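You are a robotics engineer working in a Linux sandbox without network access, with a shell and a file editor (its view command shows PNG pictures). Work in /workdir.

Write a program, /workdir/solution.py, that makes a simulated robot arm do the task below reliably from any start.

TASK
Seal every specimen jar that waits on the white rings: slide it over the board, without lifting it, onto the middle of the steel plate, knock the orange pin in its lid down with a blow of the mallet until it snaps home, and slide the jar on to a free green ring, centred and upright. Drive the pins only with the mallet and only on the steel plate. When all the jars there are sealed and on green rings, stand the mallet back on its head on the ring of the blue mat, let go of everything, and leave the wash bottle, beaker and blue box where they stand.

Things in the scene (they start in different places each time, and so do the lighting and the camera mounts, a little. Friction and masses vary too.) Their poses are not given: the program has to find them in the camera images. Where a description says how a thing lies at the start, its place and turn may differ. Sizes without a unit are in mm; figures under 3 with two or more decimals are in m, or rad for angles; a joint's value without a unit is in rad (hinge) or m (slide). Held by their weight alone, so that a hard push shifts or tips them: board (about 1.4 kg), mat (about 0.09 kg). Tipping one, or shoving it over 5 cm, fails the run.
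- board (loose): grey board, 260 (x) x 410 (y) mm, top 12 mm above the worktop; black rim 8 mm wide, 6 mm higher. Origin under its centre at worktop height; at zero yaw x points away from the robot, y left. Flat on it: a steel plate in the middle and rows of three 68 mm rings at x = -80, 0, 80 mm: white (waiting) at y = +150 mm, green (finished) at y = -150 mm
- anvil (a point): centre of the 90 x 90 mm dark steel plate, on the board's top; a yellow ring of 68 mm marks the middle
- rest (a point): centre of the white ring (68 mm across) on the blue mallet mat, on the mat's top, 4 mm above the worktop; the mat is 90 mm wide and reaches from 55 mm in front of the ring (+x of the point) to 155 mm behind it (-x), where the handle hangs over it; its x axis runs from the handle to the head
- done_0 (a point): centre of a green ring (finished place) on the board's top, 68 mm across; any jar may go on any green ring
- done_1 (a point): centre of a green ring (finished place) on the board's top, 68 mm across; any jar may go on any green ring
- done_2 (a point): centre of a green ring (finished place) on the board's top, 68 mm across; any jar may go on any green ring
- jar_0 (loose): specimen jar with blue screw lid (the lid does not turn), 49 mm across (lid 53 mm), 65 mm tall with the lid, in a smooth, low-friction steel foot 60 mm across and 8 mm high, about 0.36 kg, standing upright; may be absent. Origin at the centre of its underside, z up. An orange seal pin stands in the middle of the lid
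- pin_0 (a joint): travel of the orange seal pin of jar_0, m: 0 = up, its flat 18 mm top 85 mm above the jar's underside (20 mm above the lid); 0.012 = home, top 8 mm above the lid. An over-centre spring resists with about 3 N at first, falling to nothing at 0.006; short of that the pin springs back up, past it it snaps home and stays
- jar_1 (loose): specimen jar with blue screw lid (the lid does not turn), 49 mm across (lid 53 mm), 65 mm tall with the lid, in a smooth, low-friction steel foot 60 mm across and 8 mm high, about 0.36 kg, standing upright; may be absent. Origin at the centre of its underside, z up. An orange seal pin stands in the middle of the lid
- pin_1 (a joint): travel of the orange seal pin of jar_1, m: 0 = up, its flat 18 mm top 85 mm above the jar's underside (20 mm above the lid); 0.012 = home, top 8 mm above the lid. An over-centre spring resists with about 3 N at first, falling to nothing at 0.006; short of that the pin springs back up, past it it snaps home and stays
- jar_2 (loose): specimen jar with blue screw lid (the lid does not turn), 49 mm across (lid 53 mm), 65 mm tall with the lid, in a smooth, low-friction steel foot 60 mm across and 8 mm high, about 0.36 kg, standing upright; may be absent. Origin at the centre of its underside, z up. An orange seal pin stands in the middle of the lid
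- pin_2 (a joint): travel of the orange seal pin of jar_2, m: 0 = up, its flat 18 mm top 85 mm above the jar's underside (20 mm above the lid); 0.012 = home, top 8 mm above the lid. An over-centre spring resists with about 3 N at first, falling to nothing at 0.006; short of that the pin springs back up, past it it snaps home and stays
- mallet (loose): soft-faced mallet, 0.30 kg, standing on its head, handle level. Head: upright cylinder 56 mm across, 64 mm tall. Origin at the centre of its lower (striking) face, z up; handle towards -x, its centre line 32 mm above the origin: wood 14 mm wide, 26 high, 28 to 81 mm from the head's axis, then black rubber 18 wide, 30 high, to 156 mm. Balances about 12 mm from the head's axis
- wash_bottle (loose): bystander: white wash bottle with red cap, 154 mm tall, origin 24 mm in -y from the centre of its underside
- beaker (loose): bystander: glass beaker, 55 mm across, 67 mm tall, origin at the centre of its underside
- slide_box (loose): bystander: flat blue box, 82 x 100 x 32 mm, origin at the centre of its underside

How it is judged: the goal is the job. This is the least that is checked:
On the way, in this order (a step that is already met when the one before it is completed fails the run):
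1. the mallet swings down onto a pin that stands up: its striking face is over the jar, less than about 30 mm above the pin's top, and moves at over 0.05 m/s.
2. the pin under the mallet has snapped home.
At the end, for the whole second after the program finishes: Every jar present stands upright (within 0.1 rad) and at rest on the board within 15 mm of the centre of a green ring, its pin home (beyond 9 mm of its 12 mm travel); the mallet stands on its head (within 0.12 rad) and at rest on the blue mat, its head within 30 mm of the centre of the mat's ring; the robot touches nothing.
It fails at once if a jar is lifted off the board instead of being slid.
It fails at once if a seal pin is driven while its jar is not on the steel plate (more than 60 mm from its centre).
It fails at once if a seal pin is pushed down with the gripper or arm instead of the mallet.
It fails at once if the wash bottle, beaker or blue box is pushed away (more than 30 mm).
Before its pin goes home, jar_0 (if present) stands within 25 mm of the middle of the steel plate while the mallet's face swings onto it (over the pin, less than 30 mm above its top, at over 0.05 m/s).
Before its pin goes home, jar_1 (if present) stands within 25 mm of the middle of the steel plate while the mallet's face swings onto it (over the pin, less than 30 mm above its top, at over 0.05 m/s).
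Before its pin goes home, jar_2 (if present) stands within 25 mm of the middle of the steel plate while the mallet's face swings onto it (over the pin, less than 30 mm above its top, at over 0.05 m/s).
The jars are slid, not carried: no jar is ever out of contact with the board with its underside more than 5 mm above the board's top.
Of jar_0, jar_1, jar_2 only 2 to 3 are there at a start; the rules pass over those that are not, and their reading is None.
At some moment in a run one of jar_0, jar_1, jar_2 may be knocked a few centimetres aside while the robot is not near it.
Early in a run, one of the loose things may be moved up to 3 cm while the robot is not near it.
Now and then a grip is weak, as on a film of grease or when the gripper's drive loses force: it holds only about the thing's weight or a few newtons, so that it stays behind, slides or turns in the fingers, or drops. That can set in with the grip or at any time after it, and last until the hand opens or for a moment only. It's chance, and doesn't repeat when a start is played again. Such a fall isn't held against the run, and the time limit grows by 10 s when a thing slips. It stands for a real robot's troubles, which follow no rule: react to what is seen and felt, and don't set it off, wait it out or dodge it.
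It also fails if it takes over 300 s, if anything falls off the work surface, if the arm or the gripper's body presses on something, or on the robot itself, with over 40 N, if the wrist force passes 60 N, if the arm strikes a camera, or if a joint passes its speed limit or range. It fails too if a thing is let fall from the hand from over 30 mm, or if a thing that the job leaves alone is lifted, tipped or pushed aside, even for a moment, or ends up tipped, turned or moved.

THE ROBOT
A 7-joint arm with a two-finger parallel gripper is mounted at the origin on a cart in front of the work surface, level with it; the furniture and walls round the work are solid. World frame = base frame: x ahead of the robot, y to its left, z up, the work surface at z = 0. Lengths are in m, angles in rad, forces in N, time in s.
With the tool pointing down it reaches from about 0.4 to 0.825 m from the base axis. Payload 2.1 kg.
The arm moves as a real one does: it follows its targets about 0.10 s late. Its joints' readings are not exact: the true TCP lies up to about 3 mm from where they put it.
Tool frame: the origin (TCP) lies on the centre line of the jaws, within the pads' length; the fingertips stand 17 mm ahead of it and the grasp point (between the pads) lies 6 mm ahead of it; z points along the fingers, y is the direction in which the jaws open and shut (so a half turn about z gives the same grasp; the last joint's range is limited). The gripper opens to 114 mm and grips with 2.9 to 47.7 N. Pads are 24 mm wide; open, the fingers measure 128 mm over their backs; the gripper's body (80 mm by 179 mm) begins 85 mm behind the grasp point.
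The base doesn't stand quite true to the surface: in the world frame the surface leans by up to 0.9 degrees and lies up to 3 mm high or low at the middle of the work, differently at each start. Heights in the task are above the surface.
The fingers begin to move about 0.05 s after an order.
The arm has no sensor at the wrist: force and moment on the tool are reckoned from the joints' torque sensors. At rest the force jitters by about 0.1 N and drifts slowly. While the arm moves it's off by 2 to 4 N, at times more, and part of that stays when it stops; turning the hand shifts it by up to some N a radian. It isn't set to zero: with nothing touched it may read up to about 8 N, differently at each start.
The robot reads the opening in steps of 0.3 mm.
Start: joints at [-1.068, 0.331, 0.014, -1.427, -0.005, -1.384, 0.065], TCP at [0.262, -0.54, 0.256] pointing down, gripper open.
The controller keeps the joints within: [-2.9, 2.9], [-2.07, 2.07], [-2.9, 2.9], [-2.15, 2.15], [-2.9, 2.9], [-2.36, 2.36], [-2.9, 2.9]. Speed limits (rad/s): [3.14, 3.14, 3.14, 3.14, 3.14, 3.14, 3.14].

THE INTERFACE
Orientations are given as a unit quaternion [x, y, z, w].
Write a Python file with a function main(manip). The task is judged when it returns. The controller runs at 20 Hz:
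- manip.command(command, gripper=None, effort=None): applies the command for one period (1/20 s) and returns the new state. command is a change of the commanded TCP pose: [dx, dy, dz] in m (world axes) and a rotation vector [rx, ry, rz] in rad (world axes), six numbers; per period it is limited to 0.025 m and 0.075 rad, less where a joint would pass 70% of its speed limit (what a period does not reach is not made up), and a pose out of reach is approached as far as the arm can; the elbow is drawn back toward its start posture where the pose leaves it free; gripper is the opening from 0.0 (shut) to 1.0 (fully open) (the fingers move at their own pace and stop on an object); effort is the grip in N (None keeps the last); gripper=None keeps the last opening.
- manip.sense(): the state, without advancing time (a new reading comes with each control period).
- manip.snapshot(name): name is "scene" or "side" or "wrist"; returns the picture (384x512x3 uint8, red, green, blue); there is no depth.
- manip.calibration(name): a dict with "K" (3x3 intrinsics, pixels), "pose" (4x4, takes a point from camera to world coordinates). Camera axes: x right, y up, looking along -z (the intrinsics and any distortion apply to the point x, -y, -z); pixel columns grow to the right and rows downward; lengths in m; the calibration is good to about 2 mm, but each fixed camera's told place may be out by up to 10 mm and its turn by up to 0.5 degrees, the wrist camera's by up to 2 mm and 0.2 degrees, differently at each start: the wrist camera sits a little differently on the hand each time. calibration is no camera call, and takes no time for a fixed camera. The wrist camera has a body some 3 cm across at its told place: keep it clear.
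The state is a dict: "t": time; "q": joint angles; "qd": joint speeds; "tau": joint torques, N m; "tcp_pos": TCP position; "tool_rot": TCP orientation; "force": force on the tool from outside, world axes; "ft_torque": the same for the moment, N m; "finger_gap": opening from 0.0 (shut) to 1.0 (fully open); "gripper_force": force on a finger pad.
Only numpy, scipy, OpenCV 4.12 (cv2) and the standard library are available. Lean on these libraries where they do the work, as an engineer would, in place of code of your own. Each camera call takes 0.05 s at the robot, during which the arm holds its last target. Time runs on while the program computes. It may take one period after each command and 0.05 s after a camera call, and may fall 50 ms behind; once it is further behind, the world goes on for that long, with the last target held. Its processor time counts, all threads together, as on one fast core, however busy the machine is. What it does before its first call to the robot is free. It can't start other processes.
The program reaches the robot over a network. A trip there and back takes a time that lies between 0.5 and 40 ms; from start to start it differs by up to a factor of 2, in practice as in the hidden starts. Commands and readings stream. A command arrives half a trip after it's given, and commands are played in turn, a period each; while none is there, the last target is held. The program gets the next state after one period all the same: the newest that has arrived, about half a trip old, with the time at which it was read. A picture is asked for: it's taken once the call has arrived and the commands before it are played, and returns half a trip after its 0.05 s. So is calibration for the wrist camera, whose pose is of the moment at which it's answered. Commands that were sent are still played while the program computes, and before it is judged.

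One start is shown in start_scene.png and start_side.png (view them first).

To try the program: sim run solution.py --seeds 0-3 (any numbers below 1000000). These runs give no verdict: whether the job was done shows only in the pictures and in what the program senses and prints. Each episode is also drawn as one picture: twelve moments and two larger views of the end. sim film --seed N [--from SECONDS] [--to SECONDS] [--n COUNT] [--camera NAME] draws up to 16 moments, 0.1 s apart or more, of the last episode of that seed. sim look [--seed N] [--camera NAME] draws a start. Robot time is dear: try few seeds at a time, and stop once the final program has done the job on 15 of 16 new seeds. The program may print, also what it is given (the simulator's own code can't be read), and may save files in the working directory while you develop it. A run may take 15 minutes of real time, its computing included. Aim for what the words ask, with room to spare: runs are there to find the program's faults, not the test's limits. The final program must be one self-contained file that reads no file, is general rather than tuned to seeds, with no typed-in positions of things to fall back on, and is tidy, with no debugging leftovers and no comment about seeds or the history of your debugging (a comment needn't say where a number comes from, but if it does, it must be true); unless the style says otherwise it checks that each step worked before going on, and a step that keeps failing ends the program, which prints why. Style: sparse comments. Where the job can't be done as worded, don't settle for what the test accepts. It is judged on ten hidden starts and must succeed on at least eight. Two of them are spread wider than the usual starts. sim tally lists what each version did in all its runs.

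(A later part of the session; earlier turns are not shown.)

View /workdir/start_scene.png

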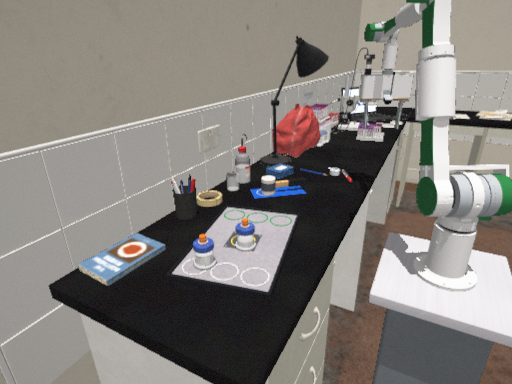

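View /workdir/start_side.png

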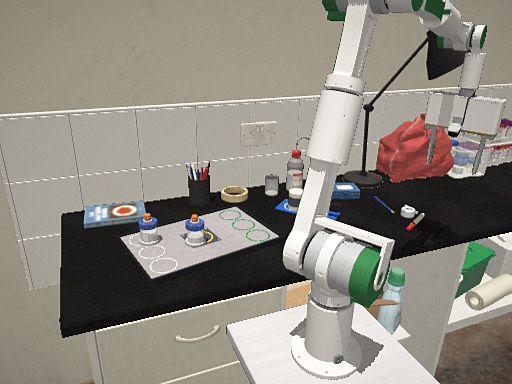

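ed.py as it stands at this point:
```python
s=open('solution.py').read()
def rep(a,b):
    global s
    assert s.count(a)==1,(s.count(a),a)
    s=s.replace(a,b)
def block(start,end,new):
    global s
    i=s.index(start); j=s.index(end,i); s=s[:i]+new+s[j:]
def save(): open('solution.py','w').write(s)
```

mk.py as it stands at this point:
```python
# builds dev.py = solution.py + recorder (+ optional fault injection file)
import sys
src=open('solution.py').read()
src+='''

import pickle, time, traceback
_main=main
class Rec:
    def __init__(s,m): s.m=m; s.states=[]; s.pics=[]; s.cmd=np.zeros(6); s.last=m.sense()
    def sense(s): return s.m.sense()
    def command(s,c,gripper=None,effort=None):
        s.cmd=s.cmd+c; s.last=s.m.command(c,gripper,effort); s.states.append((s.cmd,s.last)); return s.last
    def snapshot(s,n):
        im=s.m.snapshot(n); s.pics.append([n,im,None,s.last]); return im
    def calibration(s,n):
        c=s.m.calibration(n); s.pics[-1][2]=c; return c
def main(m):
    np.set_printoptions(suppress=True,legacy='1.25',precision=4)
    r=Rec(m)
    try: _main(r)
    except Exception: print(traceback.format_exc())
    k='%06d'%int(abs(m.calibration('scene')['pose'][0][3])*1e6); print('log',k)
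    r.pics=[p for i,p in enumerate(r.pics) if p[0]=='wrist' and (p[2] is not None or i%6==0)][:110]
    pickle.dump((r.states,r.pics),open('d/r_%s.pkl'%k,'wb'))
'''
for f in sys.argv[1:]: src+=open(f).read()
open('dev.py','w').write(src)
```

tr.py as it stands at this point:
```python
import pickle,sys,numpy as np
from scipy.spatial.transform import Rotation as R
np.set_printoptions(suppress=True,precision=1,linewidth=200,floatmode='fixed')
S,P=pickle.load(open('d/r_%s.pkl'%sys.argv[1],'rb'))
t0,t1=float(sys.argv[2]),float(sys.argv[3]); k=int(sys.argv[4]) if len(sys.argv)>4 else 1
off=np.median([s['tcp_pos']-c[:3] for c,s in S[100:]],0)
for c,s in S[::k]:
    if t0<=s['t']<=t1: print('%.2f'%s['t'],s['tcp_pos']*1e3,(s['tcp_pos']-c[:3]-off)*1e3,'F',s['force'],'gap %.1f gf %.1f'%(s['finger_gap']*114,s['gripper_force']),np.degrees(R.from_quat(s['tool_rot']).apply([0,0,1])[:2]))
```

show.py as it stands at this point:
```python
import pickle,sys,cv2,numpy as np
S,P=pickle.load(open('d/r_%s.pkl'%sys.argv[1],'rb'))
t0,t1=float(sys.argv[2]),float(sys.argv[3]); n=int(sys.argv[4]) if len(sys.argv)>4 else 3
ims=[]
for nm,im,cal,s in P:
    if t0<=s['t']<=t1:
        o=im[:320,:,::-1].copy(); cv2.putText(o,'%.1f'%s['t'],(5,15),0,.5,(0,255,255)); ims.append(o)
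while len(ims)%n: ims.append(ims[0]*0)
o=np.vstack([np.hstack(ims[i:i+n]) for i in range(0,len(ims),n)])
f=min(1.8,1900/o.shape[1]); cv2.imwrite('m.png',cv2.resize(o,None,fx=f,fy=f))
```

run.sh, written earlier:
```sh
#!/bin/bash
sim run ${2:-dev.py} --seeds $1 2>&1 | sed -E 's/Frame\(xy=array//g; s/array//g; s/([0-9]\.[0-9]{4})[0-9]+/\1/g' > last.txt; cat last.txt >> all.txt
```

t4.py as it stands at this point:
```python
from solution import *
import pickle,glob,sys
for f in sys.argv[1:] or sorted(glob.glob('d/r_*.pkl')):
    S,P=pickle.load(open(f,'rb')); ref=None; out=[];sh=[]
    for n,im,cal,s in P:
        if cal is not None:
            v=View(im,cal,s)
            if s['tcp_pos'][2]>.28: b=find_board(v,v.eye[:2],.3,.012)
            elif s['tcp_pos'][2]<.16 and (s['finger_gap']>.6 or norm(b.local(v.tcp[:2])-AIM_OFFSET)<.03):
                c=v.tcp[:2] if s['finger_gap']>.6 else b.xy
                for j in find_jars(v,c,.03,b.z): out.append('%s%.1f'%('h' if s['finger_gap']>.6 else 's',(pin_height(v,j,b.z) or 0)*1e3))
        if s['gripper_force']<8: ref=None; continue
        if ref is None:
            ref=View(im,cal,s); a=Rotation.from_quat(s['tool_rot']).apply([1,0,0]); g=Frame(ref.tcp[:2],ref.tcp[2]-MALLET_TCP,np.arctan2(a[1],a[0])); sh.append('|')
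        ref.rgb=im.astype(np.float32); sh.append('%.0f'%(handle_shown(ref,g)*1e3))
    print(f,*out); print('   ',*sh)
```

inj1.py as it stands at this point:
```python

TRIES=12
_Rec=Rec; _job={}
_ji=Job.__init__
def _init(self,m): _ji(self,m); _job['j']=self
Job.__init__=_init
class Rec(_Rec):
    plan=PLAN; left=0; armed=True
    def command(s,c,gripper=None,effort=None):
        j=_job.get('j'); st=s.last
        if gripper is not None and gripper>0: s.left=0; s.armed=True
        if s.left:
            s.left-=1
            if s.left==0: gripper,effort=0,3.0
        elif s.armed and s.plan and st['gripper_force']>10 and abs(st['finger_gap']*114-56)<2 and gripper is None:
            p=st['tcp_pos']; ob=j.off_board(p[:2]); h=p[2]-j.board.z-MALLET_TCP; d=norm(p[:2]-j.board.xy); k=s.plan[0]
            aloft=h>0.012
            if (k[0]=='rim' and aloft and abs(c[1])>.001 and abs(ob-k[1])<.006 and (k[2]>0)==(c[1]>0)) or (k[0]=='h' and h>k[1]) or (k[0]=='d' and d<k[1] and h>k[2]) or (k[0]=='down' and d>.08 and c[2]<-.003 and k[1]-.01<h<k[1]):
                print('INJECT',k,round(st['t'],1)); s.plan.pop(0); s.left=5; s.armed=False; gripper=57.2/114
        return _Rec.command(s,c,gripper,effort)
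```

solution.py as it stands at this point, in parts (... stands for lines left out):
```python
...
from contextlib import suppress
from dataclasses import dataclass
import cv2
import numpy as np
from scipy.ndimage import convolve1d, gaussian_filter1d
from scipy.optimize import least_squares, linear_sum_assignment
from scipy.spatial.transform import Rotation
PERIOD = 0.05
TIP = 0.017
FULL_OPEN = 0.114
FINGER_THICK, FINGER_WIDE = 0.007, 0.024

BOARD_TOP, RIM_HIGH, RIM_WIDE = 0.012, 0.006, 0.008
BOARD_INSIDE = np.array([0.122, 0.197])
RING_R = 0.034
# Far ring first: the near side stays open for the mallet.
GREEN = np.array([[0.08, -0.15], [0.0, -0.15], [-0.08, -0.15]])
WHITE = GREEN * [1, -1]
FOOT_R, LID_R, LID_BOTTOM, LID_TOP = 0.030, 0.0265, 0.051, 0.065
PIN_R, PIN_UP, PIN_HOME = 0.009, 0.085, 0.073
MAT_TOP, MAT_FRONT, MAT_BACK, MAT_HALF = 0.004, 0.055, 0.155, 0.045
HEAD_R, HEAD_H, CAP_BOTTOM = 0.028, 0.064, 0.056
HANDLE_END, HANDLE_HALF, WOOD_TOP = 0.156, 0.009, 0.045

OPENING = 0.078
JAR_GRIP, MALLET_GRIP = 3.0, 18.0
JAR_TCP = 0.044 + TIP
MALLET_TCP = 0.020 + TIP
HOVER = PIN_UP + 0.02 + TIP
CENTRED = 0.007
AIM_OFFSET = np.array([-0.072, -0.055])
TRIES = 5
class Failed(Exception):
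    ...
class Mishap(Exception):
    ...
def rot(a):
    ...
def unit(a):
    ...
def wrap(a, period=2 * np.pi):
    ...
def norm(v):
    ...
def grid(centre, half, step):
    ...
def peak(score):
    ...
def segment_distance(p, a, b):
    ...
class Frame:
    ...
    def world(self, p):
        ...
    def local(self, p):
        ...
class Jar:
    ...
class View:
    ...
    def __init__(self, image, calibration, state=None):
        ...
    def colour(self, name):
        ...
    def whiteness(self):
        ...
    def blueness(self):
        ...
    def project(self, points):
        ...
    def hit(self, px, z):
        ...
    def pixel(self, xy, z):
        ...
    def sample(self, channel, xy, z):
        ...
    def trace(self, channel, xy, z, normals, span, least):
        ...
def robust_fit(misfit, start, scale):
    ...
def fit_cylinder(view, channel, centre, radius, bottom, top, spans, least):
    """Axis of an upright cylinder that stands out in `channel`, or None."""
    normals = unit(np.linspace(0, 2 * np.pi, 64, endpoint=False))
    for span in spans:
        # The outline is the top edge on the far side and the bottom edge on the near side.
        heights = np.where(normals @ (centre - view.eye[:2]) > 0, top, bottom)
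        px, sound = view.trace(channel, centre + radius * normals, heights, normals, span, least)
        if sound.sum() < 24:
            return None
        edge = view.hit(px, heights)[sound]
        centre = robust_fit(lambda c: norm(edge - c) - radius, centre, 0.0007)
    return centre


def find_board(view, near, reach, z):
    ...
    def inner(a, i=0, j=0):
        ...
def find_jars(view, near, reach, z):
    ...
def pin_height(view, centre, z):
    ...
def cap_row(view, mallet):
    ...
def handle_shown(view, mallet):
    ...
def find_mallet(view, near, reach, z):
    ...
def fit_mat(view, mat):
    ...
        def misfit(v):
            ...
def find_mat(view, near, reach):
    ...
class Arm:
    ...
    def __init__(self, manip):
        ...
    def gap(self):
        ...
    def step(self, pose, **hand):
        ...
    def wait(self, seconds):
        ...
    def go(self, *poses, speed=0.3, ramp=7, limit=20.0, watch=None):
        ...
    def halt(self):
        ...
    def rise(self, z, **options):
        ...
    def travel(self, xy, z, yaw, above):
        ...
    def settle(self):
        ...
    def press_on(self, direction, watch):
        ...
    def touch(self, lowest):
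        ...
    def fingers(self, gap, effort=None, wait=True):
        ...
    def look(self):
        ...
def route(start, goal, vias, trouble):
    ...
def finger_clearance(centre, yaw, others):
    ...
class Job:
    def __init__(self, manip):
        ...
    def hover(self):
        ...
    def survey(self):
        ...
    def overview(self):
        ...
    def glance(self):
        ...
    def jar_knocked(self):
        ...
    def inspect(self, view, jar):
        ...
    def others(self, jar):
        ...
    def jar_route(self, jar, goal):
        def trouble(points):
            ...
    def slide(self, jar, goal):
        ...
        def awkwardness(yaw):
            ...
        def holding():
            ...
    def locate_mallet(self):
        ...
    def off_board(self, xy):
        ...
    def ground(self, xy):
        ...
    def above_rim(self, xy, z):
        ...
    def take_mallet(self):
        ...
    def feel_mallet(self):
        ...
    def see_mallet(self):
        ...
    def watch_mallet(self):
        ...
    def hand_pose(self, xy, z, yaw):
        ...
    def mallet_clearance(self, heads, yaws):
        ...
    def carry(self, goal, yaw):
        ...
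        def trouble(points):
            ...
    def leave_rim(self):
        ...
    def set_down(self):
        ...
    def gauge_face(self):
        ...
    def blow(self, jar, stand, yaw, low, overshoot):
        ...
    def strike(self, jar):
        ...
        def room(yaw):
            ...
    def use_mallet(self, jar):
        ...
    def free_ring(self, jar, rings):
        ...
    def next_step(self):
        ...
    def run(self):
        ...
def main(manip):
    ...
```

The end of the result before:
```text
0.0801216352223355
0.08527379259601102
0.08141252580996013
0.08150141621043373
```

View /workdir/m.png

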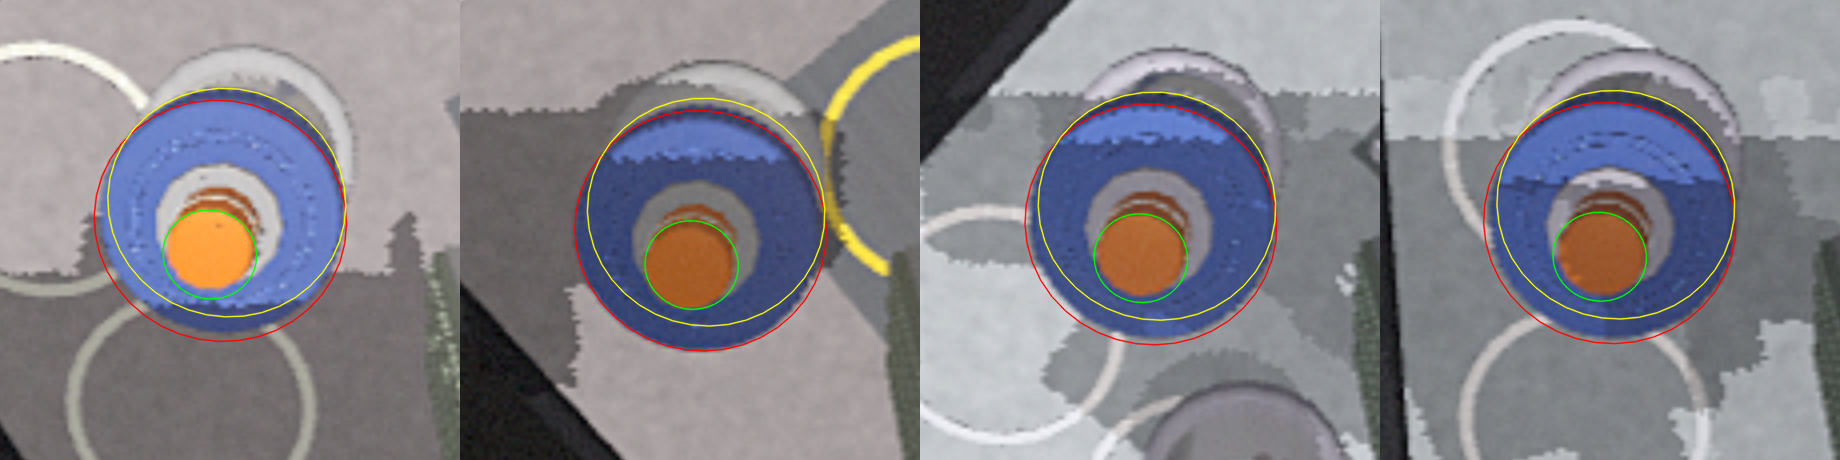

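```bash
cd /workdir; python3 - <<'E'
from ed import *
rep("        centre = robust_fit(lambda c: norm(edge - c) - radius, centre, 0.0007)\n","        centre = robust_fit(lambda v: np.r_[norm(edge - v[:2]) - v[2], v[2] - radius], [*centre, radius], 0.0007)[:2]\n")
save()
E
for b in 0.051 0.054 0.057; do echo $b; sed "s/^from solution import \*/import solution; solution.LID_BOTTOM=$b\nfrom solution import */" t4.py > t5.py; python3 t5.py | grep pkl; done
```

```text
0.051
d/r_098309.pkl h84.5 s84.0 s72.2 h72.0 h83.7 s83.9 s72.1 h72.5
d/r_102885.pkl h85.2 s84.2 s84.1 s72.3 h72.6 h85.5 h85.2 s84.5 s72.5 h72.7 h85.3 s84.3 s72.5 h72.5
d/r_105751.pkl h84.5 s84.0 s72.1 h72.2 h84.4 h84.4 s84.2 s72.3 h72.4
d/r_121305.pkl h83.2 s84.1 s72.2 h70.8 h83.5 s83.9 s72.1 h71.1 h83.1 s83.9 s72.1 h71.4
d/r_129837.pkl h83.1 s84.3 s72.3 h70.9 h82.8 h83.2 s84.3 s72.4 h71.2
0.054
d/r_098309.pkl h85.2 s84.6 s72.9 h72.8 h84.2 s84.4 s72.8 h73.2
d/r_102885.pkl h85.9 s84.8 s84.7 s73.0 h73.3 h86.1 h85.8 s85.0 s73.2 h73.5 h86.0 s84.9 s73.2 h73.2
d/r_105751.pkl h85.0 s84.6 s72.9 h73.1 h85.1 h85.0 s84.8 s73.0 h73.0
d/r_121305.pkl h83.7 s84.7 s72.9 h71.6 h84.2 s84.5 s72.9 h71.9 h83.7 s84.5 s72.9 h72.2
d/r_129837.pkl h83.6 s84.9 s73.0 h71.8 h83.5 h83.9 s84.8 s73.1 h72.0
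0.057
d/r_098309.pkl h85.6 s85.1 s73.7 h73.5 h84.8 s85.0 s73.5 h73.7
d/r_102885.pkl h86.6 s85.4 s85.3 s73.7 h74.1 h86.7 h86.5 s85.7 s74.0 h74.3 h86.6 s85.5 s73.9 h73.8
d/r_105751.pkl h85.7 s85.2 s73.6 h73.5 h85.6 h85.6 s85.5 s73.7 h73.7
d/r_121305.pkl h84.2 s85.2 s73.6 h72.3 h84.7 s85.1 s73.6 h72.6 h84.2 s85.1 s73.6 h72.9
d/r_129837.pkl h84.2 s85.4 s73.7 h72.5 h84.0 h84.5 s85.4 s73.8 h72.7
```

```bash
cd /workdir; sed -i 's/0.0265, 0.051, 0.065/0.0265, 0.054, 0.065/' solution.py; sed -i 's/gripper,effort=0,3.0/gripper,effort=0,18.0/; s/s.left=5/s.left=3/' inj1.py
(echo "PLAN=[('rim',.06,1),('rim',.045,1),('rim',.025,1),('rim',.0,1),('rim',-.045,-1),('rim',-.02,-1),('rim',.01,-1)]"; cat inj1.py) > i.py; python3 mk.py i.py; ./run.sh 8-9; grep -v "DBG.*\(carry\|touch\| jar \|gap\|mallet\)" last.txt | cut -c1-170
```

```text
seed 8: ran (145.12 s, 1.88 s of it while the program computed)
  peaks (forces smoothed over 0.04 s; joint_speed as a share of its limit): {'wrist_N': 13.16, 'joint_speed': 0.33}
  printed:
    DBG 4.3 ([0.5644, 0.0326]), z=0.0128, yaw=-0.3090) [(([-0.0539,  0.0328]), False), (([0.0732, 0.0636]), False)]
      4.3 s: slide to the plate
    DBG 11.7 ([0.5649, 0.0338]), z=0.0146, yaw=-0.3077) [(([ 0.0006, -0.0031]), False), (([0.0729, 0.063 ]), False)]
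     11.7 s: strike
    DBG glance [[0.097, 0.05], [0.023, -0.016]] [[0.001, 0.099], [0.099, 0.0]]
    DBG 17.6 row -1.9134 0.0020
    DBG 17.8 row -2.0605 0.0013
    DBG 18.2 row -2.1881 0.0013
    INJECT ('rim', 0.06, 1) 18.3
    DBG 18.4 row -3.4476 0.0023
     19.2 s: the mallet slid in the fingers
    DBG 21.6 ([0.5644, 0.0335]), z=0.0129, yaw=-0.3075) [(([-0.0147,  0.0632]), False), (([0.0733, 0.0635]), False)]
     21.6 s: return the mallet
    DBG glance [[0.1, 0.049], [0.007, 0.051]] [[0.002, 0.095], [0.093, 0.001]]
    DBG 33.1 ([0.5647, 0.0334]), z=0.0132, yaw=-0.3082) [(([-0.0147,  0.0632]), False), (([0.0732, 0.0635]), False)]
     33.1 s: slide to the plate
    DBG 39.5 ([0.565 , 0.0335]), z=0.0144, yaw=-0.3085) [(([ 0.0007, -0.0025]), False), (([0.0729, 0.063 ]), False)]
     39.5 s: strike
    DBG glance [[0.097, 0.05], [0.024, -0.014]] [[0.002, 0.098], [0.098, 0.0]]
    INJECT ('rim', 0.045, 1) 46.0
    DBG 46.1 row -2.3726 0.0039
     47.4 s: the mallet slid in the fingers
    DBG 49.7 ([0.5648, 0.0337]), z=0.0140, yaw=-0.3083) [(([ 0.0007, -0.0025]), False), (([0.073 , 0.0631]), False)]
     49.7 s: strike
    DBG glance [[0.098, 0.05], [0.024, -0.015]] [[0.002, 0.098], [0.098, 0.0]]
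    INJECT ('rim', 0.025, 1) 54.8
    DBG 54.9 row -2.1868 0.004
     57.1 s: the mallet slid in the fingers
    DBG 59.5 ([0.5649, 0.0339]), z=0.0141, yaw=-0.3081) [(([ 0.0006, -0.0026]), False), (([0.0729, 0.063 ]), False)]
     59.5 s: strike
    DBG glance [[0.098, 0.05], [0.024, -0.015]] [[0.001, 0.098], [0.098, 0.0]]
    INJECT ('rim', 0.0, 1) 64.8
    DBG 65.1 row -5.7981 0.0030
     66.7 s: the mallet slid in the fingers
    DBG 68.8 ([0.5647, 0.0329]), z=0.0145, yaw=-0.3067) [(([ 0.0007, -0.0027]), False), (([0.073 , 0.0629]), False)]
     68.8 s: strike
    DBG glance [[0.097, 0.05], [0.024, -0.015]] [[0.001, 0.098], [0.099, 0.001]]
    INJECT ('rim', -0.045, -1) 81.8
    DBG 82.0 row -4.2846 0.0056
     83.5 s: the mallet slid in the fingers
    DBG 85.6 ([0.5638, 0.0241]), z=0.0142, yaw=-0.2867) [(([ 0.0004, -0.002 ]), True), (([0.0729, 0.0631]), False)]
     85.6 s: return the mallet
    DBG glance [[0.098, 0.048], [0.01, -0.003]] [[0.0, 0.102], [0.102, 0.001]]
    INJECT ('rim', -0.02, -1) 90.4
    DBG 90.6 row -2.3578 0.0013
    DBG 90.8 row 3.1203 0.0023
    DBG 97.3 ([0.5636, 0.0241]), z=0.0142, yaw=-0.2863) [(([ 0.0007, -0.0027]), True), (([0.0729, 0.0629]), False)]
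     97.3 s: slide to a green ring
    DBG 105.1 ([0.5633, 0.0234]), z=0.0139, yaw=-0.2865) [(([ 0.0777, -0.1462]), True), (([0.0731, 0.0635]), False)]
    105.1 s: slide to the plate
    DBG 112.7 ([0.5632, 0.0238]), z=0.0146, yaw=-0.2862) [(([ 0.0776, -0.1463]), True), (([ 0.0003, -0.0022]), False)]
    112.7 s: strike
    DBG glance [[0.019, -0.014]] [[0.003]]
    INJECT ('rim', 0.01, -1) 129.2
    DBG 135.8 ([0.5635, 0.0239]), z=0.0141, yaw=-0.2859) [(([ 0.0776, -0.1463]), True), (([ 0.0002, -0.0021]), True)]
    135.8 s: slide to a green ring
    DBG 143.6 ([0.5635, 0.0237]), z=0.0137, yaw=-0.2864) [(([ 0.0777, -0.1463]), True), (([ 0.0005, -0.1474]), True)]
    done: 2 jars sealed and on green rings, mallet on its ring
    log 095793
seed 9: ran (175.27 s, 2.24 s of it while the program computed)
  peaks (forces smoothed over 0.04 s; joint_speed as a share of its limit): {'wrist_N': 14.12, 'joint_speed': 0.35}
  printed:
    DBG 4.4 ([0.4917, 0.082 ]), z=0.0128, yaw=0.2619) [(([-0.0757,  0.154 ]), False), (([-0.0048,  0.1469]), False), (([0.0599, 0.0592]), False)]
      4.4 s: slide to the plate
    DBG 11.8 ([0.492 , 0.0837]), z=0.0140, yaw=0.2639) [(([-0.0757,  0.1536]), False), (([-0.0048,  0.1469]), False), (([ 0.0006, -0.0035]), False)]
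     11.8 s: strike
    DBG glance [[-0.008, 0.005], [-0.01, 0.153], [-0.082, 0.159]] [[0.0, 0.148, 0.172], [0.146, 0.001, 0.073], [0.171, 0.072, 0.001]]
    INJECT ('rim', 0.06, 1) 18.6
    DBG 18.7 row -2.6929 0.0026
     19.6 s: the mallet slid in the fingers
    DBG 21.9 ([0.4916, 0.0819]), z=0.0138, yaw=0.2626) [(([-0.0754,  0.1536]), False), (([-0.0045,  0.1468]), False), (([ 0.0005, -0.0035]), False)]
     21.9 s: strike
    DBG glance [[-0.007, 0.007], [-0.01, 0.154], [-0.082, 0.161]] [[0.001, 0.148, 0.172], [0.147, 0.0, 0.072], [0.171, 0.072, 0.0]]
    INJECT ('rim', 0.045, 1) 26.5
    DBG 26.8 row -2.4865 0.0026
     27.7 s: the mallet slid in the fingers
    DBG 30.0 ([0.4913, 0.0846]), z=0.0136, yaw=0.2653) [(([-0.0756,  0.1534]), False), (([-0.0047,  0.1464]), False), (([ 0.0003, -0.0042]), False)]
     30.0 s: strike
    DBG glance [[-0.007, 0.004], [-0.009, 0.151], [-0.082, 0.158]] [[0.001, 0.147, 0.172], [0.147, 0.0, 0.073], [0.171, 0.073, 0.0]]
    INJECT ('rim', 0.025, 1) 35.1
    DBG 35.2 row -1.8593 0.0013
    DBG 35.6 row -5.0235 -0.0006
     37.3 s: the mallet slid in the fingers
    DBG 39.4 ([0.4919, 0.0825]), z=0.0137, yaw=0.2624) [(([-0.0757,  0.1534]), False), (([-0.0048,  0.1467]), False), (([ 0.0004, -0.0037]), False)]
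     39.4 s: strike
    DBG glance [[-0.007, 0.007], [-0.01, 0.153], [-0.082, 0.16]] [[0.001, 0.147, 0.171], [0.147, 0.0, 0.072], [0.17, 0.072, 0.0]]
    DBG 52.2 row -2.3605 0.0013
    DBG 52.4 row -2.2410 0.0013
    DBG 54.6 row -2.3155 0.0013
    DBG 54.9 row -2.2569 0.0013
    DBG 60.4 ([0.4916, 0.0835]), z=0.0131, yaw=0.2633) [(([-0.0759,  0.1538]), False), (([-0.0048,  0.1471]), False), (([-0.0373,  0.0494]), True)]
     60.4 s: slide to a green ring
    DBG 68.9 ([0.4917, 0.0846]), z=0.0137, yaw=0.2650) [(([-0.076 ,  0.1534]), False), (([-0.0049,  0.1468]), False), (([ 0.0795, -0.1489]), True)]
     68.9 s: slide to the plate
    DBG 76.3 ([0.4919, 0.084 ]), z=0.0144, yaw=0.2644) [(([-0.0755,  0.1533]), False), (([ 0.    , -0.0026]), False), (([ 0.0795, -0.1489]), True)]
     76.3 s: strike
    DBG glance [[0.068, -0.132], [-0.01, 0.007], [-0.082, 0.16]] [[0.001, 0.16, 0.329], [0.159, 0.001, 0.17], [0.328, 0.169, 0.0]]
    INJECT ('rim', 0.0, 1) 83.7
    DBG 83.8 row -1.6871 0.0016
    DBG 100.0 ([0.4916, 0.0829]), z=0.0141, yaw=0.2634) [(([-0.0755,  0.1534]), False), (([-0.   , -0.003]), True), (([ 0.0796, -0.1488]), True)]
    100.0 s: slide to a green ring
    DBG 107.7 ([0.492 , 0.0826]), z=0.0140, yaw=0.2625) [(([-0.0759,  0.1537]), False), (([-0.0005, -0.1499]), True), (([ 0.0796, -0.1488]), True)]
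    107.7 s: slide to the plate
    DBG 115.4 ([0.4919, 0.0832]), z=0.0144, yaw=0.2631) [(([ 0.0006, -0.0034]), False), (([-0.0006, -0.1498]), True), (([ 0.0795, -0.1488]), True)]
    115.4 s: strike
    DBG glance [[0.068, -0.131], [-0.012, -0.133], [-0.008, 0.006]] [[0.001, 0.081, 0.158], [0.079, 0.001, 0.139], [0.157, 0.139, 0.0]]
    DBG 120.5 row -1.9196 0.0013
    DBG 120.8 row -2.8962 0.0013
    122.7 s: the mallet slid in the fingers
    DBG 125.6 ([0.4914, 0.0843]), z=0.0141, yaw=0.2656) [(([ 0.0004, -0.0038]), False), (([-0.0005, -0.1501]), True), (([ 0.0795, -0.1488]), True)]
    125.6 s: strike
    DBG glance [[0.068, -0.133], [-0.012, -0.134], [-0.008, 0.005]] [[0.001, 0.081, 0.158], [0.079, 0.001, 0.139], [0.158, 0.139, 0.0]]
    INJECT ('rim', -0.045, -1) 141.0
    DBG 141.1 row -1.6106 0.002
    DBG 141.3 row -3.7462 0.0113
    142.2 s: the mallet slid in the fingers
    DBG 144.1 ([0.4917, 0.0849]), z=0.0143, yaw=0.2661) [(([ 0.0004, -0.0036]), True), (([-0.0005, -0.1499]), True), (([ 0.0795, -0.1489]), True)]
    144.1 s: return the mallet
    DBG glance [[0.068, -0.133], [-0.012, -0.134], [-0.01, 0.017]] [[0.0, 0.08, 0.17], [0.08, 0.0, 0.152], [0.17, 0.151, 0.001]]
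    INJECT ('rim', -0.02, -1) 149.2
    DBG 149.4 row -2.2622 0.0040
    151.1 s: the mallet slid in the fingers
    DBG 153.3 ([0.4916, 0.0826]), z=0.0140, yaw=0.2625) [(([ 0.0005, -0.0035]), True), (([-0.0005, -0.15  ]), True), (([ 0.0796, -0.1489]), True)]
    153.3 s: return the mallet
    DBG glance [[0.069, -0.132], [-0.011, -0.133], [-0.01, 0.019]] [[0.0, 0.08, 0.17], [0.08, 0.0, 0.152], [0.17, 0.152, 0.0]]
    DBG 165.8 ([0.4916, 0.0833]), z=0.0143, yaw=0.2647) [(([ 0.0003, -0.0039]), True), (([-0.0006, -0.1498]), True), (([ 0.0795, -0.1489]), True)]
    165.8 s: slide to a green ring
    DBG 173.7 ([0.4919, 0.0823]), z=0.0135, yaw=0.2611) [(([-0.0824, -0.1487]), True), (([-0.0006, -0.15  ]), True), (([ 0.0796, -0.149 ]), True)]
    done: 3 jars sealed and on green rings, mallet on its ring
    log 104802
seed 8 drawn, picture: /workdir/pics/film_30_8.png
seed 9 drawn, picture: /workdir/pics/film_30_9.png
2 run
```

```bash
cd /workdir; sim film --seed 9 --from 119.6 --to 121.1 --n 12 --camera wrist; python3 tr.py 104802 119.6 121.2; python3 show.py 104802 119 122 2
```

View /workdir/m.png

```text
picture: /workdir/pics/part_1_9.png
119.64 [ 559.9 -338.5   43.4] [ 0.1 -0.0 -0.2] F [-3.0  3.5 -0.1] gap 78.1 gf 0.0 [-0.0  0.0]
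119.69 [ 560.1 -338.6   43.3] [ 0.2 -0.1 -0.3] F [-2.7  3.9 -0.2] gap 74.9 gf 0.0 [-0.0  0.0]
119.74 [ 560.0 -338.5   43.1] [ 0.2 -0.1 -0.5] F [-2.3  3.2 -0.3] gap 69.5 gf 0.0 [-0.0  0.0]
119.79 [ 559.9 -338.4   42.8] [ 0.1 -0.0 -0.8] F [-2.7  3.5 -0.6] gap 63.2 gf 0.0 [-0.1  0.0]
119.84 [ 559.8 -338.3   42.5] [-0.0  0.1 -1.0] F [-2.2  2.5  0.8] gap 56.6 gf 1.7 [-0.1  0.1]
119.89 [ 559.8 -338.1   42.5] [-0.1  0.3 -1.1] F [-2.7  2.7  1.4] gap 56.0 gf 18.0 [-0.1  0.1]
119.94 [ 559.8 -338.1   42.5] [-0.1  0.3 -1.1] F [-2.9  2.9  2.6] gap 56.0 gf 18.0 [-0.2  0.1]
119.99 [ 559.8 -338.1   42.5] [-0.1  0.3 -1.1] F [-3.0  2.9  3.6] gap 56.0 gf 18.0 [-0.2  0.1]
120.10 [ 559.7 -338.2   41.7] [-0.2  0.2 -2.2] F [-2.0  3.4 -0.3] gap 56.0 gf 6.6 [-0.1  0.1]
120.15 [ 559.6 -338.2   41.6] [-0.2  0.2 -3.4] F [-2.2  3.1 -0.6] gap 56.0 gf 6.2 [-0.1  0.1]
120.20 [ 559.6 -338.2   42.0] [-0.2  0.2 -5.9] F [-2.1  3.1 -1.8] gap 56.0 gf 6.2 [-0.1  0.1]
120.25 [ 559.1 -338.2   43.6] [-0.7  0.2 -8.8] F [-1.9  2.3 -2.7] gap 56.0 gf 6.2 [-0.2  0.1]
120.30 [ 557.9 -337.5   45.9] [ -2.0   1.0 -12.0] F [-2.6  3.2 -5.7] gap 56.0 gf 18.0 [-0.3  0.2]
120.35 [ 555.8 -336.0   49.5] [ -4.0   2.4 -13.5] F [-0.8  3.9 -7.3] gap 56.0 gf 18.0 [-0.6  0.4]
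120.40 [ 554.6 -335.3   54.8] [ -5.3   3.1 -11.8] F [-3.9  3.5 -4.6] gap 56.0 gf 18.0 [-0.8  0.5]
120.45 [ 556.3 -336.5   60.2] [-3.6  1.9 -8.3] F [-3.3  3.5 -5.9] gap 56.0 gf 18.0 [-0.5  0.3]
120.50 [ 558.9 -338.1   64.6] [-1.0  0.4 -4.6] F [-2.9  4.3 -5.5] gap 56.0 gf 18.0 [-0.1  0.0]
120.55 [ 560.3 -338.8   67.4] [ 0.4 -0.4 -1.9] F [-1.3  3.5 -6.2] gap 56.0 gf 18.0 [ 0.1 -0.1]
120.65 [ 559.5 -338.2   68.4] [-0.2 -0.0 -0.9] F [-3.4  4.4 -8.0] gap 56.0 gf 18.0 [-0.0  0.0]
120.70 [ 559.6 -338.1   68.5] [ 0.4 -1.0 -0.8] F [-3.8  4.1 -8.6] gap 56.0 gf 18.0 [-0.0  0.0]
120.75 [ 560.0 -338.1   69.1] [ 2.2 -3.5 -0.2] F [-3.8  4.1 -8.0] gap 56.0 gf 18.0 [ 0.0 -0.0]
120.85 [ 559.2 -336.6   70.6] [-0.4  1.9  1.0] F [-2.3  4.4 -6.3] gap 56.0 gf 18.0 [ 0.1 -0.0]
120.90 [ 558.2 -335.8   70.4] [-1.4  2.6  0.8] F [-1.7  3.3 -6.0] gap 56.0 gf 18.0 [-0.1  0.1]
120.95 [ 557.7 -335.8   70.5] [-1.8  2.7  0.9] F [-2.4  3.6 -5.6] gap 56.0 gf 18.0 [-0.2  0.2]
121.00 [ 558.5 -336.9   70.7] [-1.1  1.5  2.3] F [-2.4  4.2 -5.1] gap 56.0 gf 18.0 [-0.1  0.1]
121.05 [ 559.4 -338.4   70.6] [-0.2  0.1  3.4] F [-3.5  5.1 -3.6] gap 56.0 gf 18.0 [ 0.1 -0.1]
121.10 [ 560.2 -339.4   70.0] [ 0.6 -0.9  4.0] F [-2.5  5.3 -3.5] gap 56.0 gf 18.0 [ 0.3 -0.2]
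121.15 [ 560.1 -338.9   68.9] [ 0.5 -0.5  4.1] F [-1.3  5.4 -3.8] gap 56.0 gf 18.0 [ 0.2 -0.1]
121.20 [ 560.1 -338.6   67.8] [ 0.5 -0.2  4.2] F [-1.6  5.1 -4.6] gap 56.0 gf 18.0 [ 0.1 -0.0]
```

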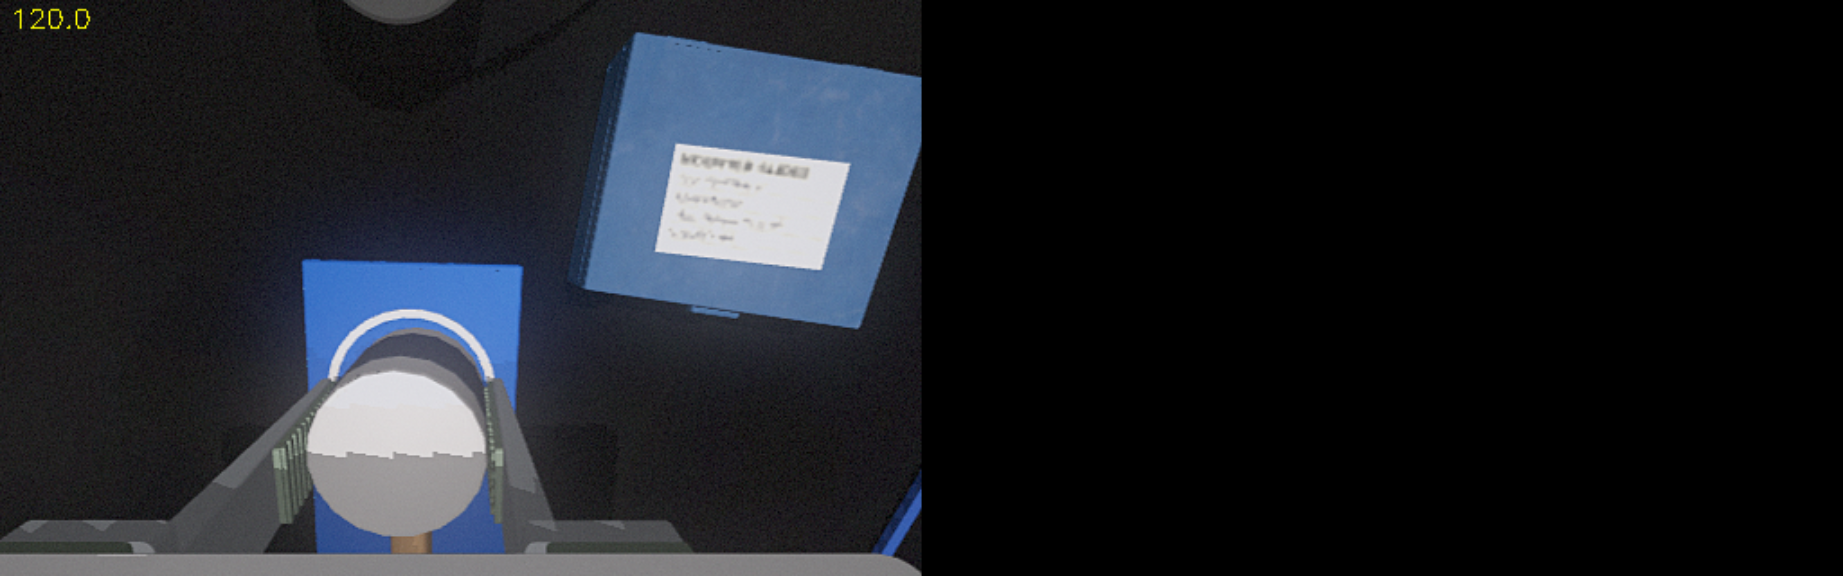

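```bash
cd /workdir; cat > t6.py <<'E'
from solution import *
import pickle,glob,sys
crops=[]
for f in sys.argv[1:]:
    S,P=pickle.load(open(f,'rb')); ref=None
    print([round(s['t'],1) for (c,s),(c0,s0) in zip(S[1:],S) if s0['gripper_force']>15 and s['gripper_force']<12 and abs(s['finger_gap']*114-56)<.5])
    for n,im,cal,s in P:
        if s['gripper_force']<8: ref=None; continue
        if ref is None:
            if cal is None: continue
            ref=View(im,cal,s); a=Rotation.from_quat(s['tool_rot']).apply([1,0,0]); g=Frame(ref.tcp[:2],ref.tcp[2]-MALLET_TCP,np.arctan2(a[1],a[0])); r0=cap_row(ref,g); im0=im; h0=handle_shown(ref,g)
            print('\n',f[4:10],'%.1f'%s['t'],end=': '); k=0; continue
        ref.rgb=im.astype(np.float32); r=cap_row(ref,g)
        print('None' if r is None else '%.1f/%.1f'%(r-r0,1e3*(handle_shown(ref,g)-h0)),end=' ')
        if r is not None and abs(r-r0)>1.7 and k<1:
            k+=1; o=cv2.resize(np.hstack([im0[170:320,150:290],im[170:320,150:290]])[...,::-1],None,fx=2.2,fy=2.2); cv2.putText(o,'%s %.1f'%(f[4:10],s['t']),(5,15),0,.5,(0,255,255)); crops.append(o)
while len(crops)%3 or not crops: crops.append(np.zeros((330,616,3),np.uint8))
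cv2.imwrite('m.png',np.vstack([np.hstack(crops[i:i+3]) for i in range(0,len(crops),3)]))
E
python3 t6.py d/r_095793.pkl d/r_104802.pkl
```

View /workdir/m.png

```text
[16.3]

 095793 16.2: -1.6/1.3 
 095793 25.6: 0.1/0.3 -0.2/-3.0 
 095793 44.0: -0.0/0.0 0.1/0.7 
 095793 53.7: 
 095793 63.5: 0.1/-0.3 
 095793 72.4: 0.3/-0.3 0.2/0.7 0.1/1.0 0.4/0.0 0.4/0.7 0.3/0.3 
 095793 89.3: 0.0/-0.3 -0.5/3.0 
 095793 117.2: -0.0/0.0 -0.0/1.0 0.2/1.0 0.3/1.0 0.4/1.0 0.2/1.0 0.1/1.0 0.3/1.0 [120.1]

 104802 16.4: -0.0/0.3 
 104802 25.8: 0.2/0.0 
 104802 34.0: 0.6/-0.3 
 104802 43.0: -0.8/0.7 -1.3/1.3 -1.1/1.3 -1.2/1.3 -2.6/0.7 -1.4/0.7 -2.5/1.0 
 104802 80.9: 0.1/0.0 0.2/0.0 -1.2/1.0 -1.1/1.0 -1.4/1.0 -1.4/1.0 -1.4/1.0 -1.5/1.0 -1.3/1.0 
 104802 120.0: 
 104802 130.1: -0.0/0.0 -0.0/0.0 0.0/0.0 -0.1/0.0 0.3/0.0 -0.1/0.0 0.1/0.0 
 104802 147.7: 0.1/0.0 
 104802 156.9: 0.1/0.0 0.0/0.0 0.1/0.0
```

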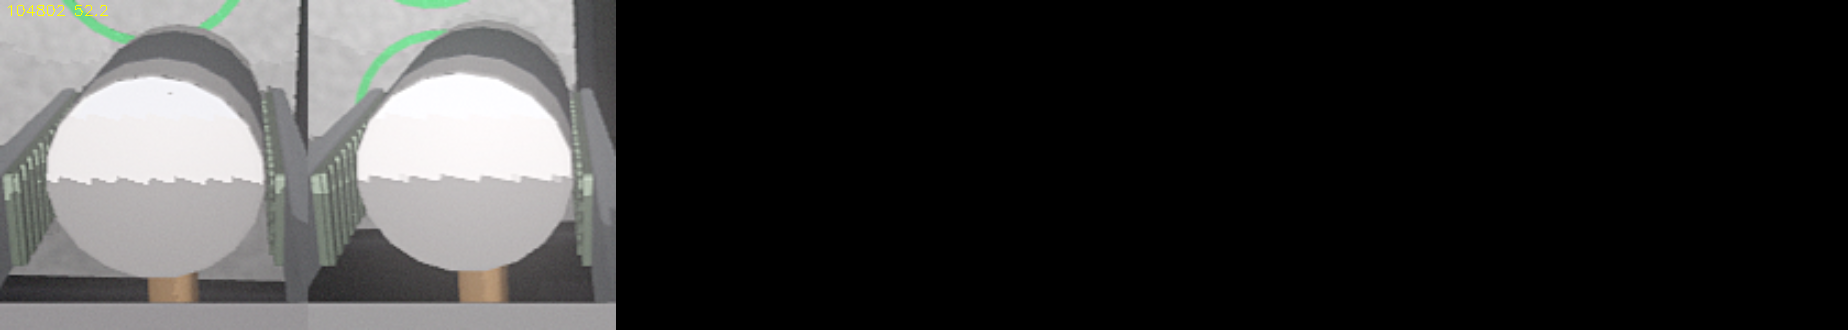

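```bash
cd /workdir; python3 - <<'E'
import pickle,numpy as np
S=pickle.load(open('d/kin.pkl','rb'))
for s in S[88:124:2]: print('%.2f r %.4f z %.4f'%(s['t'],np.hypot(*s['tcp_pos'][:2]),s['tcp_pos'][2]),s['q'].round(2))
E
cat > an.py <<'E'
import pickle,glob,sys,numpy as np
for f in sys.argv[1:] or sorted(glob.glob('d/r_*.pkl')):
    S,P=pickle.load(open(f,'rb')); S=[s for c,s in S]; out=[]; seg=[]
    for i,s in enumerate(S):
        if s['gripper_force']>1 and abs(s['finger_gap']*114-53)<1.2: seg.append(i)
        elif len(seg)>8:
            z=np.array([S[k]['tcp_pos'][2] for k in seg]); F=np.array([S[k]['force'][2] for k in seg])-S[seg[0]-4]['force'][2]
            out.append('%.1f/%.0f,%.0f'%((z-np.minimum.accumulate(z)).max()*1e3,np.percentile(F[8:],10),np.median(F[8:]))); seg=[]
        else: seg=[]
    z=np.array([s['tcp_pos'][2] for s in S]); v=np.diff(z)/.05
    blows=[]
    for i in range(10,len(S)-12):
        if v[i]<-.2 and v[i]<=v[i-1] and v[i]<v[i+1] and abs(S[i]['finger_gap']*114-56)<1 and z[i-5:i+12].max()<.2:
            zb=z[i:i+10].min(); k=i-2+np.argmax(z[i-2:]<zb+.012); blows.append('%.2f'%-v[k-1])
    print(f[4:10],'rise mm/Fz p10,median:',*out,' blow m/s',*blows)
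E
python3 an.py
```

```text
5.20 r 0.4599 z 0.0497 [ 0.52  0.23  0.2  -2.07 -0.06 -0.84  0.14]
5.30 r 0.4591 z 0.0496 [ 0.53  0.23  0.19 -2.07 -0.06 -0.84  0.14]
5.40 r 0.4566 z 0.0492 [ 0.54  0.23  0.18 -2.08 -0.05 -0.84  0.13]
5.50 r 0.4504 z 0.0491 [ 0.56  0.22  0.16 -2.09 -0.05 -0.84  0.13]
5.60 r 0.4425 z 0.0494 [ 0.58  0.21  0.14 -2.1  -0.04 -0.83  0.12]
5.70 r 0.4337 z 0.0497 [ 0.6   0.19  0.11 -2.12 -0.03 -0.83  0.11]
5.80 r 0.4248 z 0.0498 [ 0.65  0.19  0.06 -2.13 -0.02 -0.82  0.1 ]
5.90 r 0.4162 z 0.0499 [ 0.72  0.18 -0.02 -2.14  0.   -0.82  0.08]
6.00 r 0.4089 z 0.0502 [ 0.8   0.18 -0.1  -2.14  0.03 -0.82  0.07]
6.10 r 0.4037 z 0.0512 [ 0.87  0.18 -0.17 -2.14  0.04 -0.82  0.05]
6.45 r 0.4013 z 0.0506 [ 0.92  0.19 -0.22 -2.15  0.06 -0.81  0.04]
6.55 r 0.3998 z 0.0503 [ 0.93  0.19 -0.24 -2.15  0.06 -0.81  0.04]
6.65 r 0.3950 z 0.0502 [ 0.99  0.19 -0.3  -2.15  0.08 -0.81  0.02]
6.75 r 0.3877 z 0.0499 [ 1.09  0.2  -0.41 -2.15  0.11 -0.81 -0.  ]
6.85 r 0.3790 z 0.0495 [ 1.21  0.22 -0.54 -2.15  0.16 -0.81 -0.04]
6.95 r 0.3709 z 0.0492 [ 1.34  0.25 -0.67 -2.15  0.21 -0.81 -0.08]
7.05 r 0.3641 z 0.0490 [ 1.45  0.28 -0.78 -2.15  0.27 -0.81 -0.12]
7.40 r 0.3598 z 0.0492 [ 1.52  0.31 -0.86 -2.15  0.32 -0.82 -0.16]
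095793 rise mm/Fz p10,median: 0.0/4,5 0.0/3,4 0.0/3,4 0.1/3,4 0.0/4,5  blow m/s 0.19 0.19
098309 rise mm/Fz p10,median: 0.0/3,4 0.0/5,6 0.0/4,5 0.0/3,4  blow m/s 0.18 0.18
102885 rise mm/Fz p10,median: 0.0/2,4 0.2/5,7 0.0/5,7 0.0/6,6 0.0/4,8 0.1/3,7 0.4/-3,-1  blow m/s 0.21 0.15 0.23 0.15 0.23 0.15 0.23 0.15
104802 rise mm/Fz p10,median: 0.0/4,5 0.0/3,4 0.1/1,2 0.0/4,5 0.0/3,4 0.0/4,5  blow m/s 0.18 0.18 0.18
105751 rise mm/Fz p10,median: 0.0/4,5 0.0/4,5 0.0/4,5 0.0/4,5 0.0/3,5  blow m/s 0.19 0.19
121305 rise mm/Fz p10,median: 0.0/2,3 0.0/-1,0 1.2/-1,-0 0.0/4,5 0.0/3,5 0.0/4,4  blow m/s 0.18 0.18 0.18
129837 rise mm/Fz p10,median: 0.0/1,5 0.0/3,4 0.2/3,4 0.1/-1,-1 0.0/3,4  blow m/s 0.19 0.19
```

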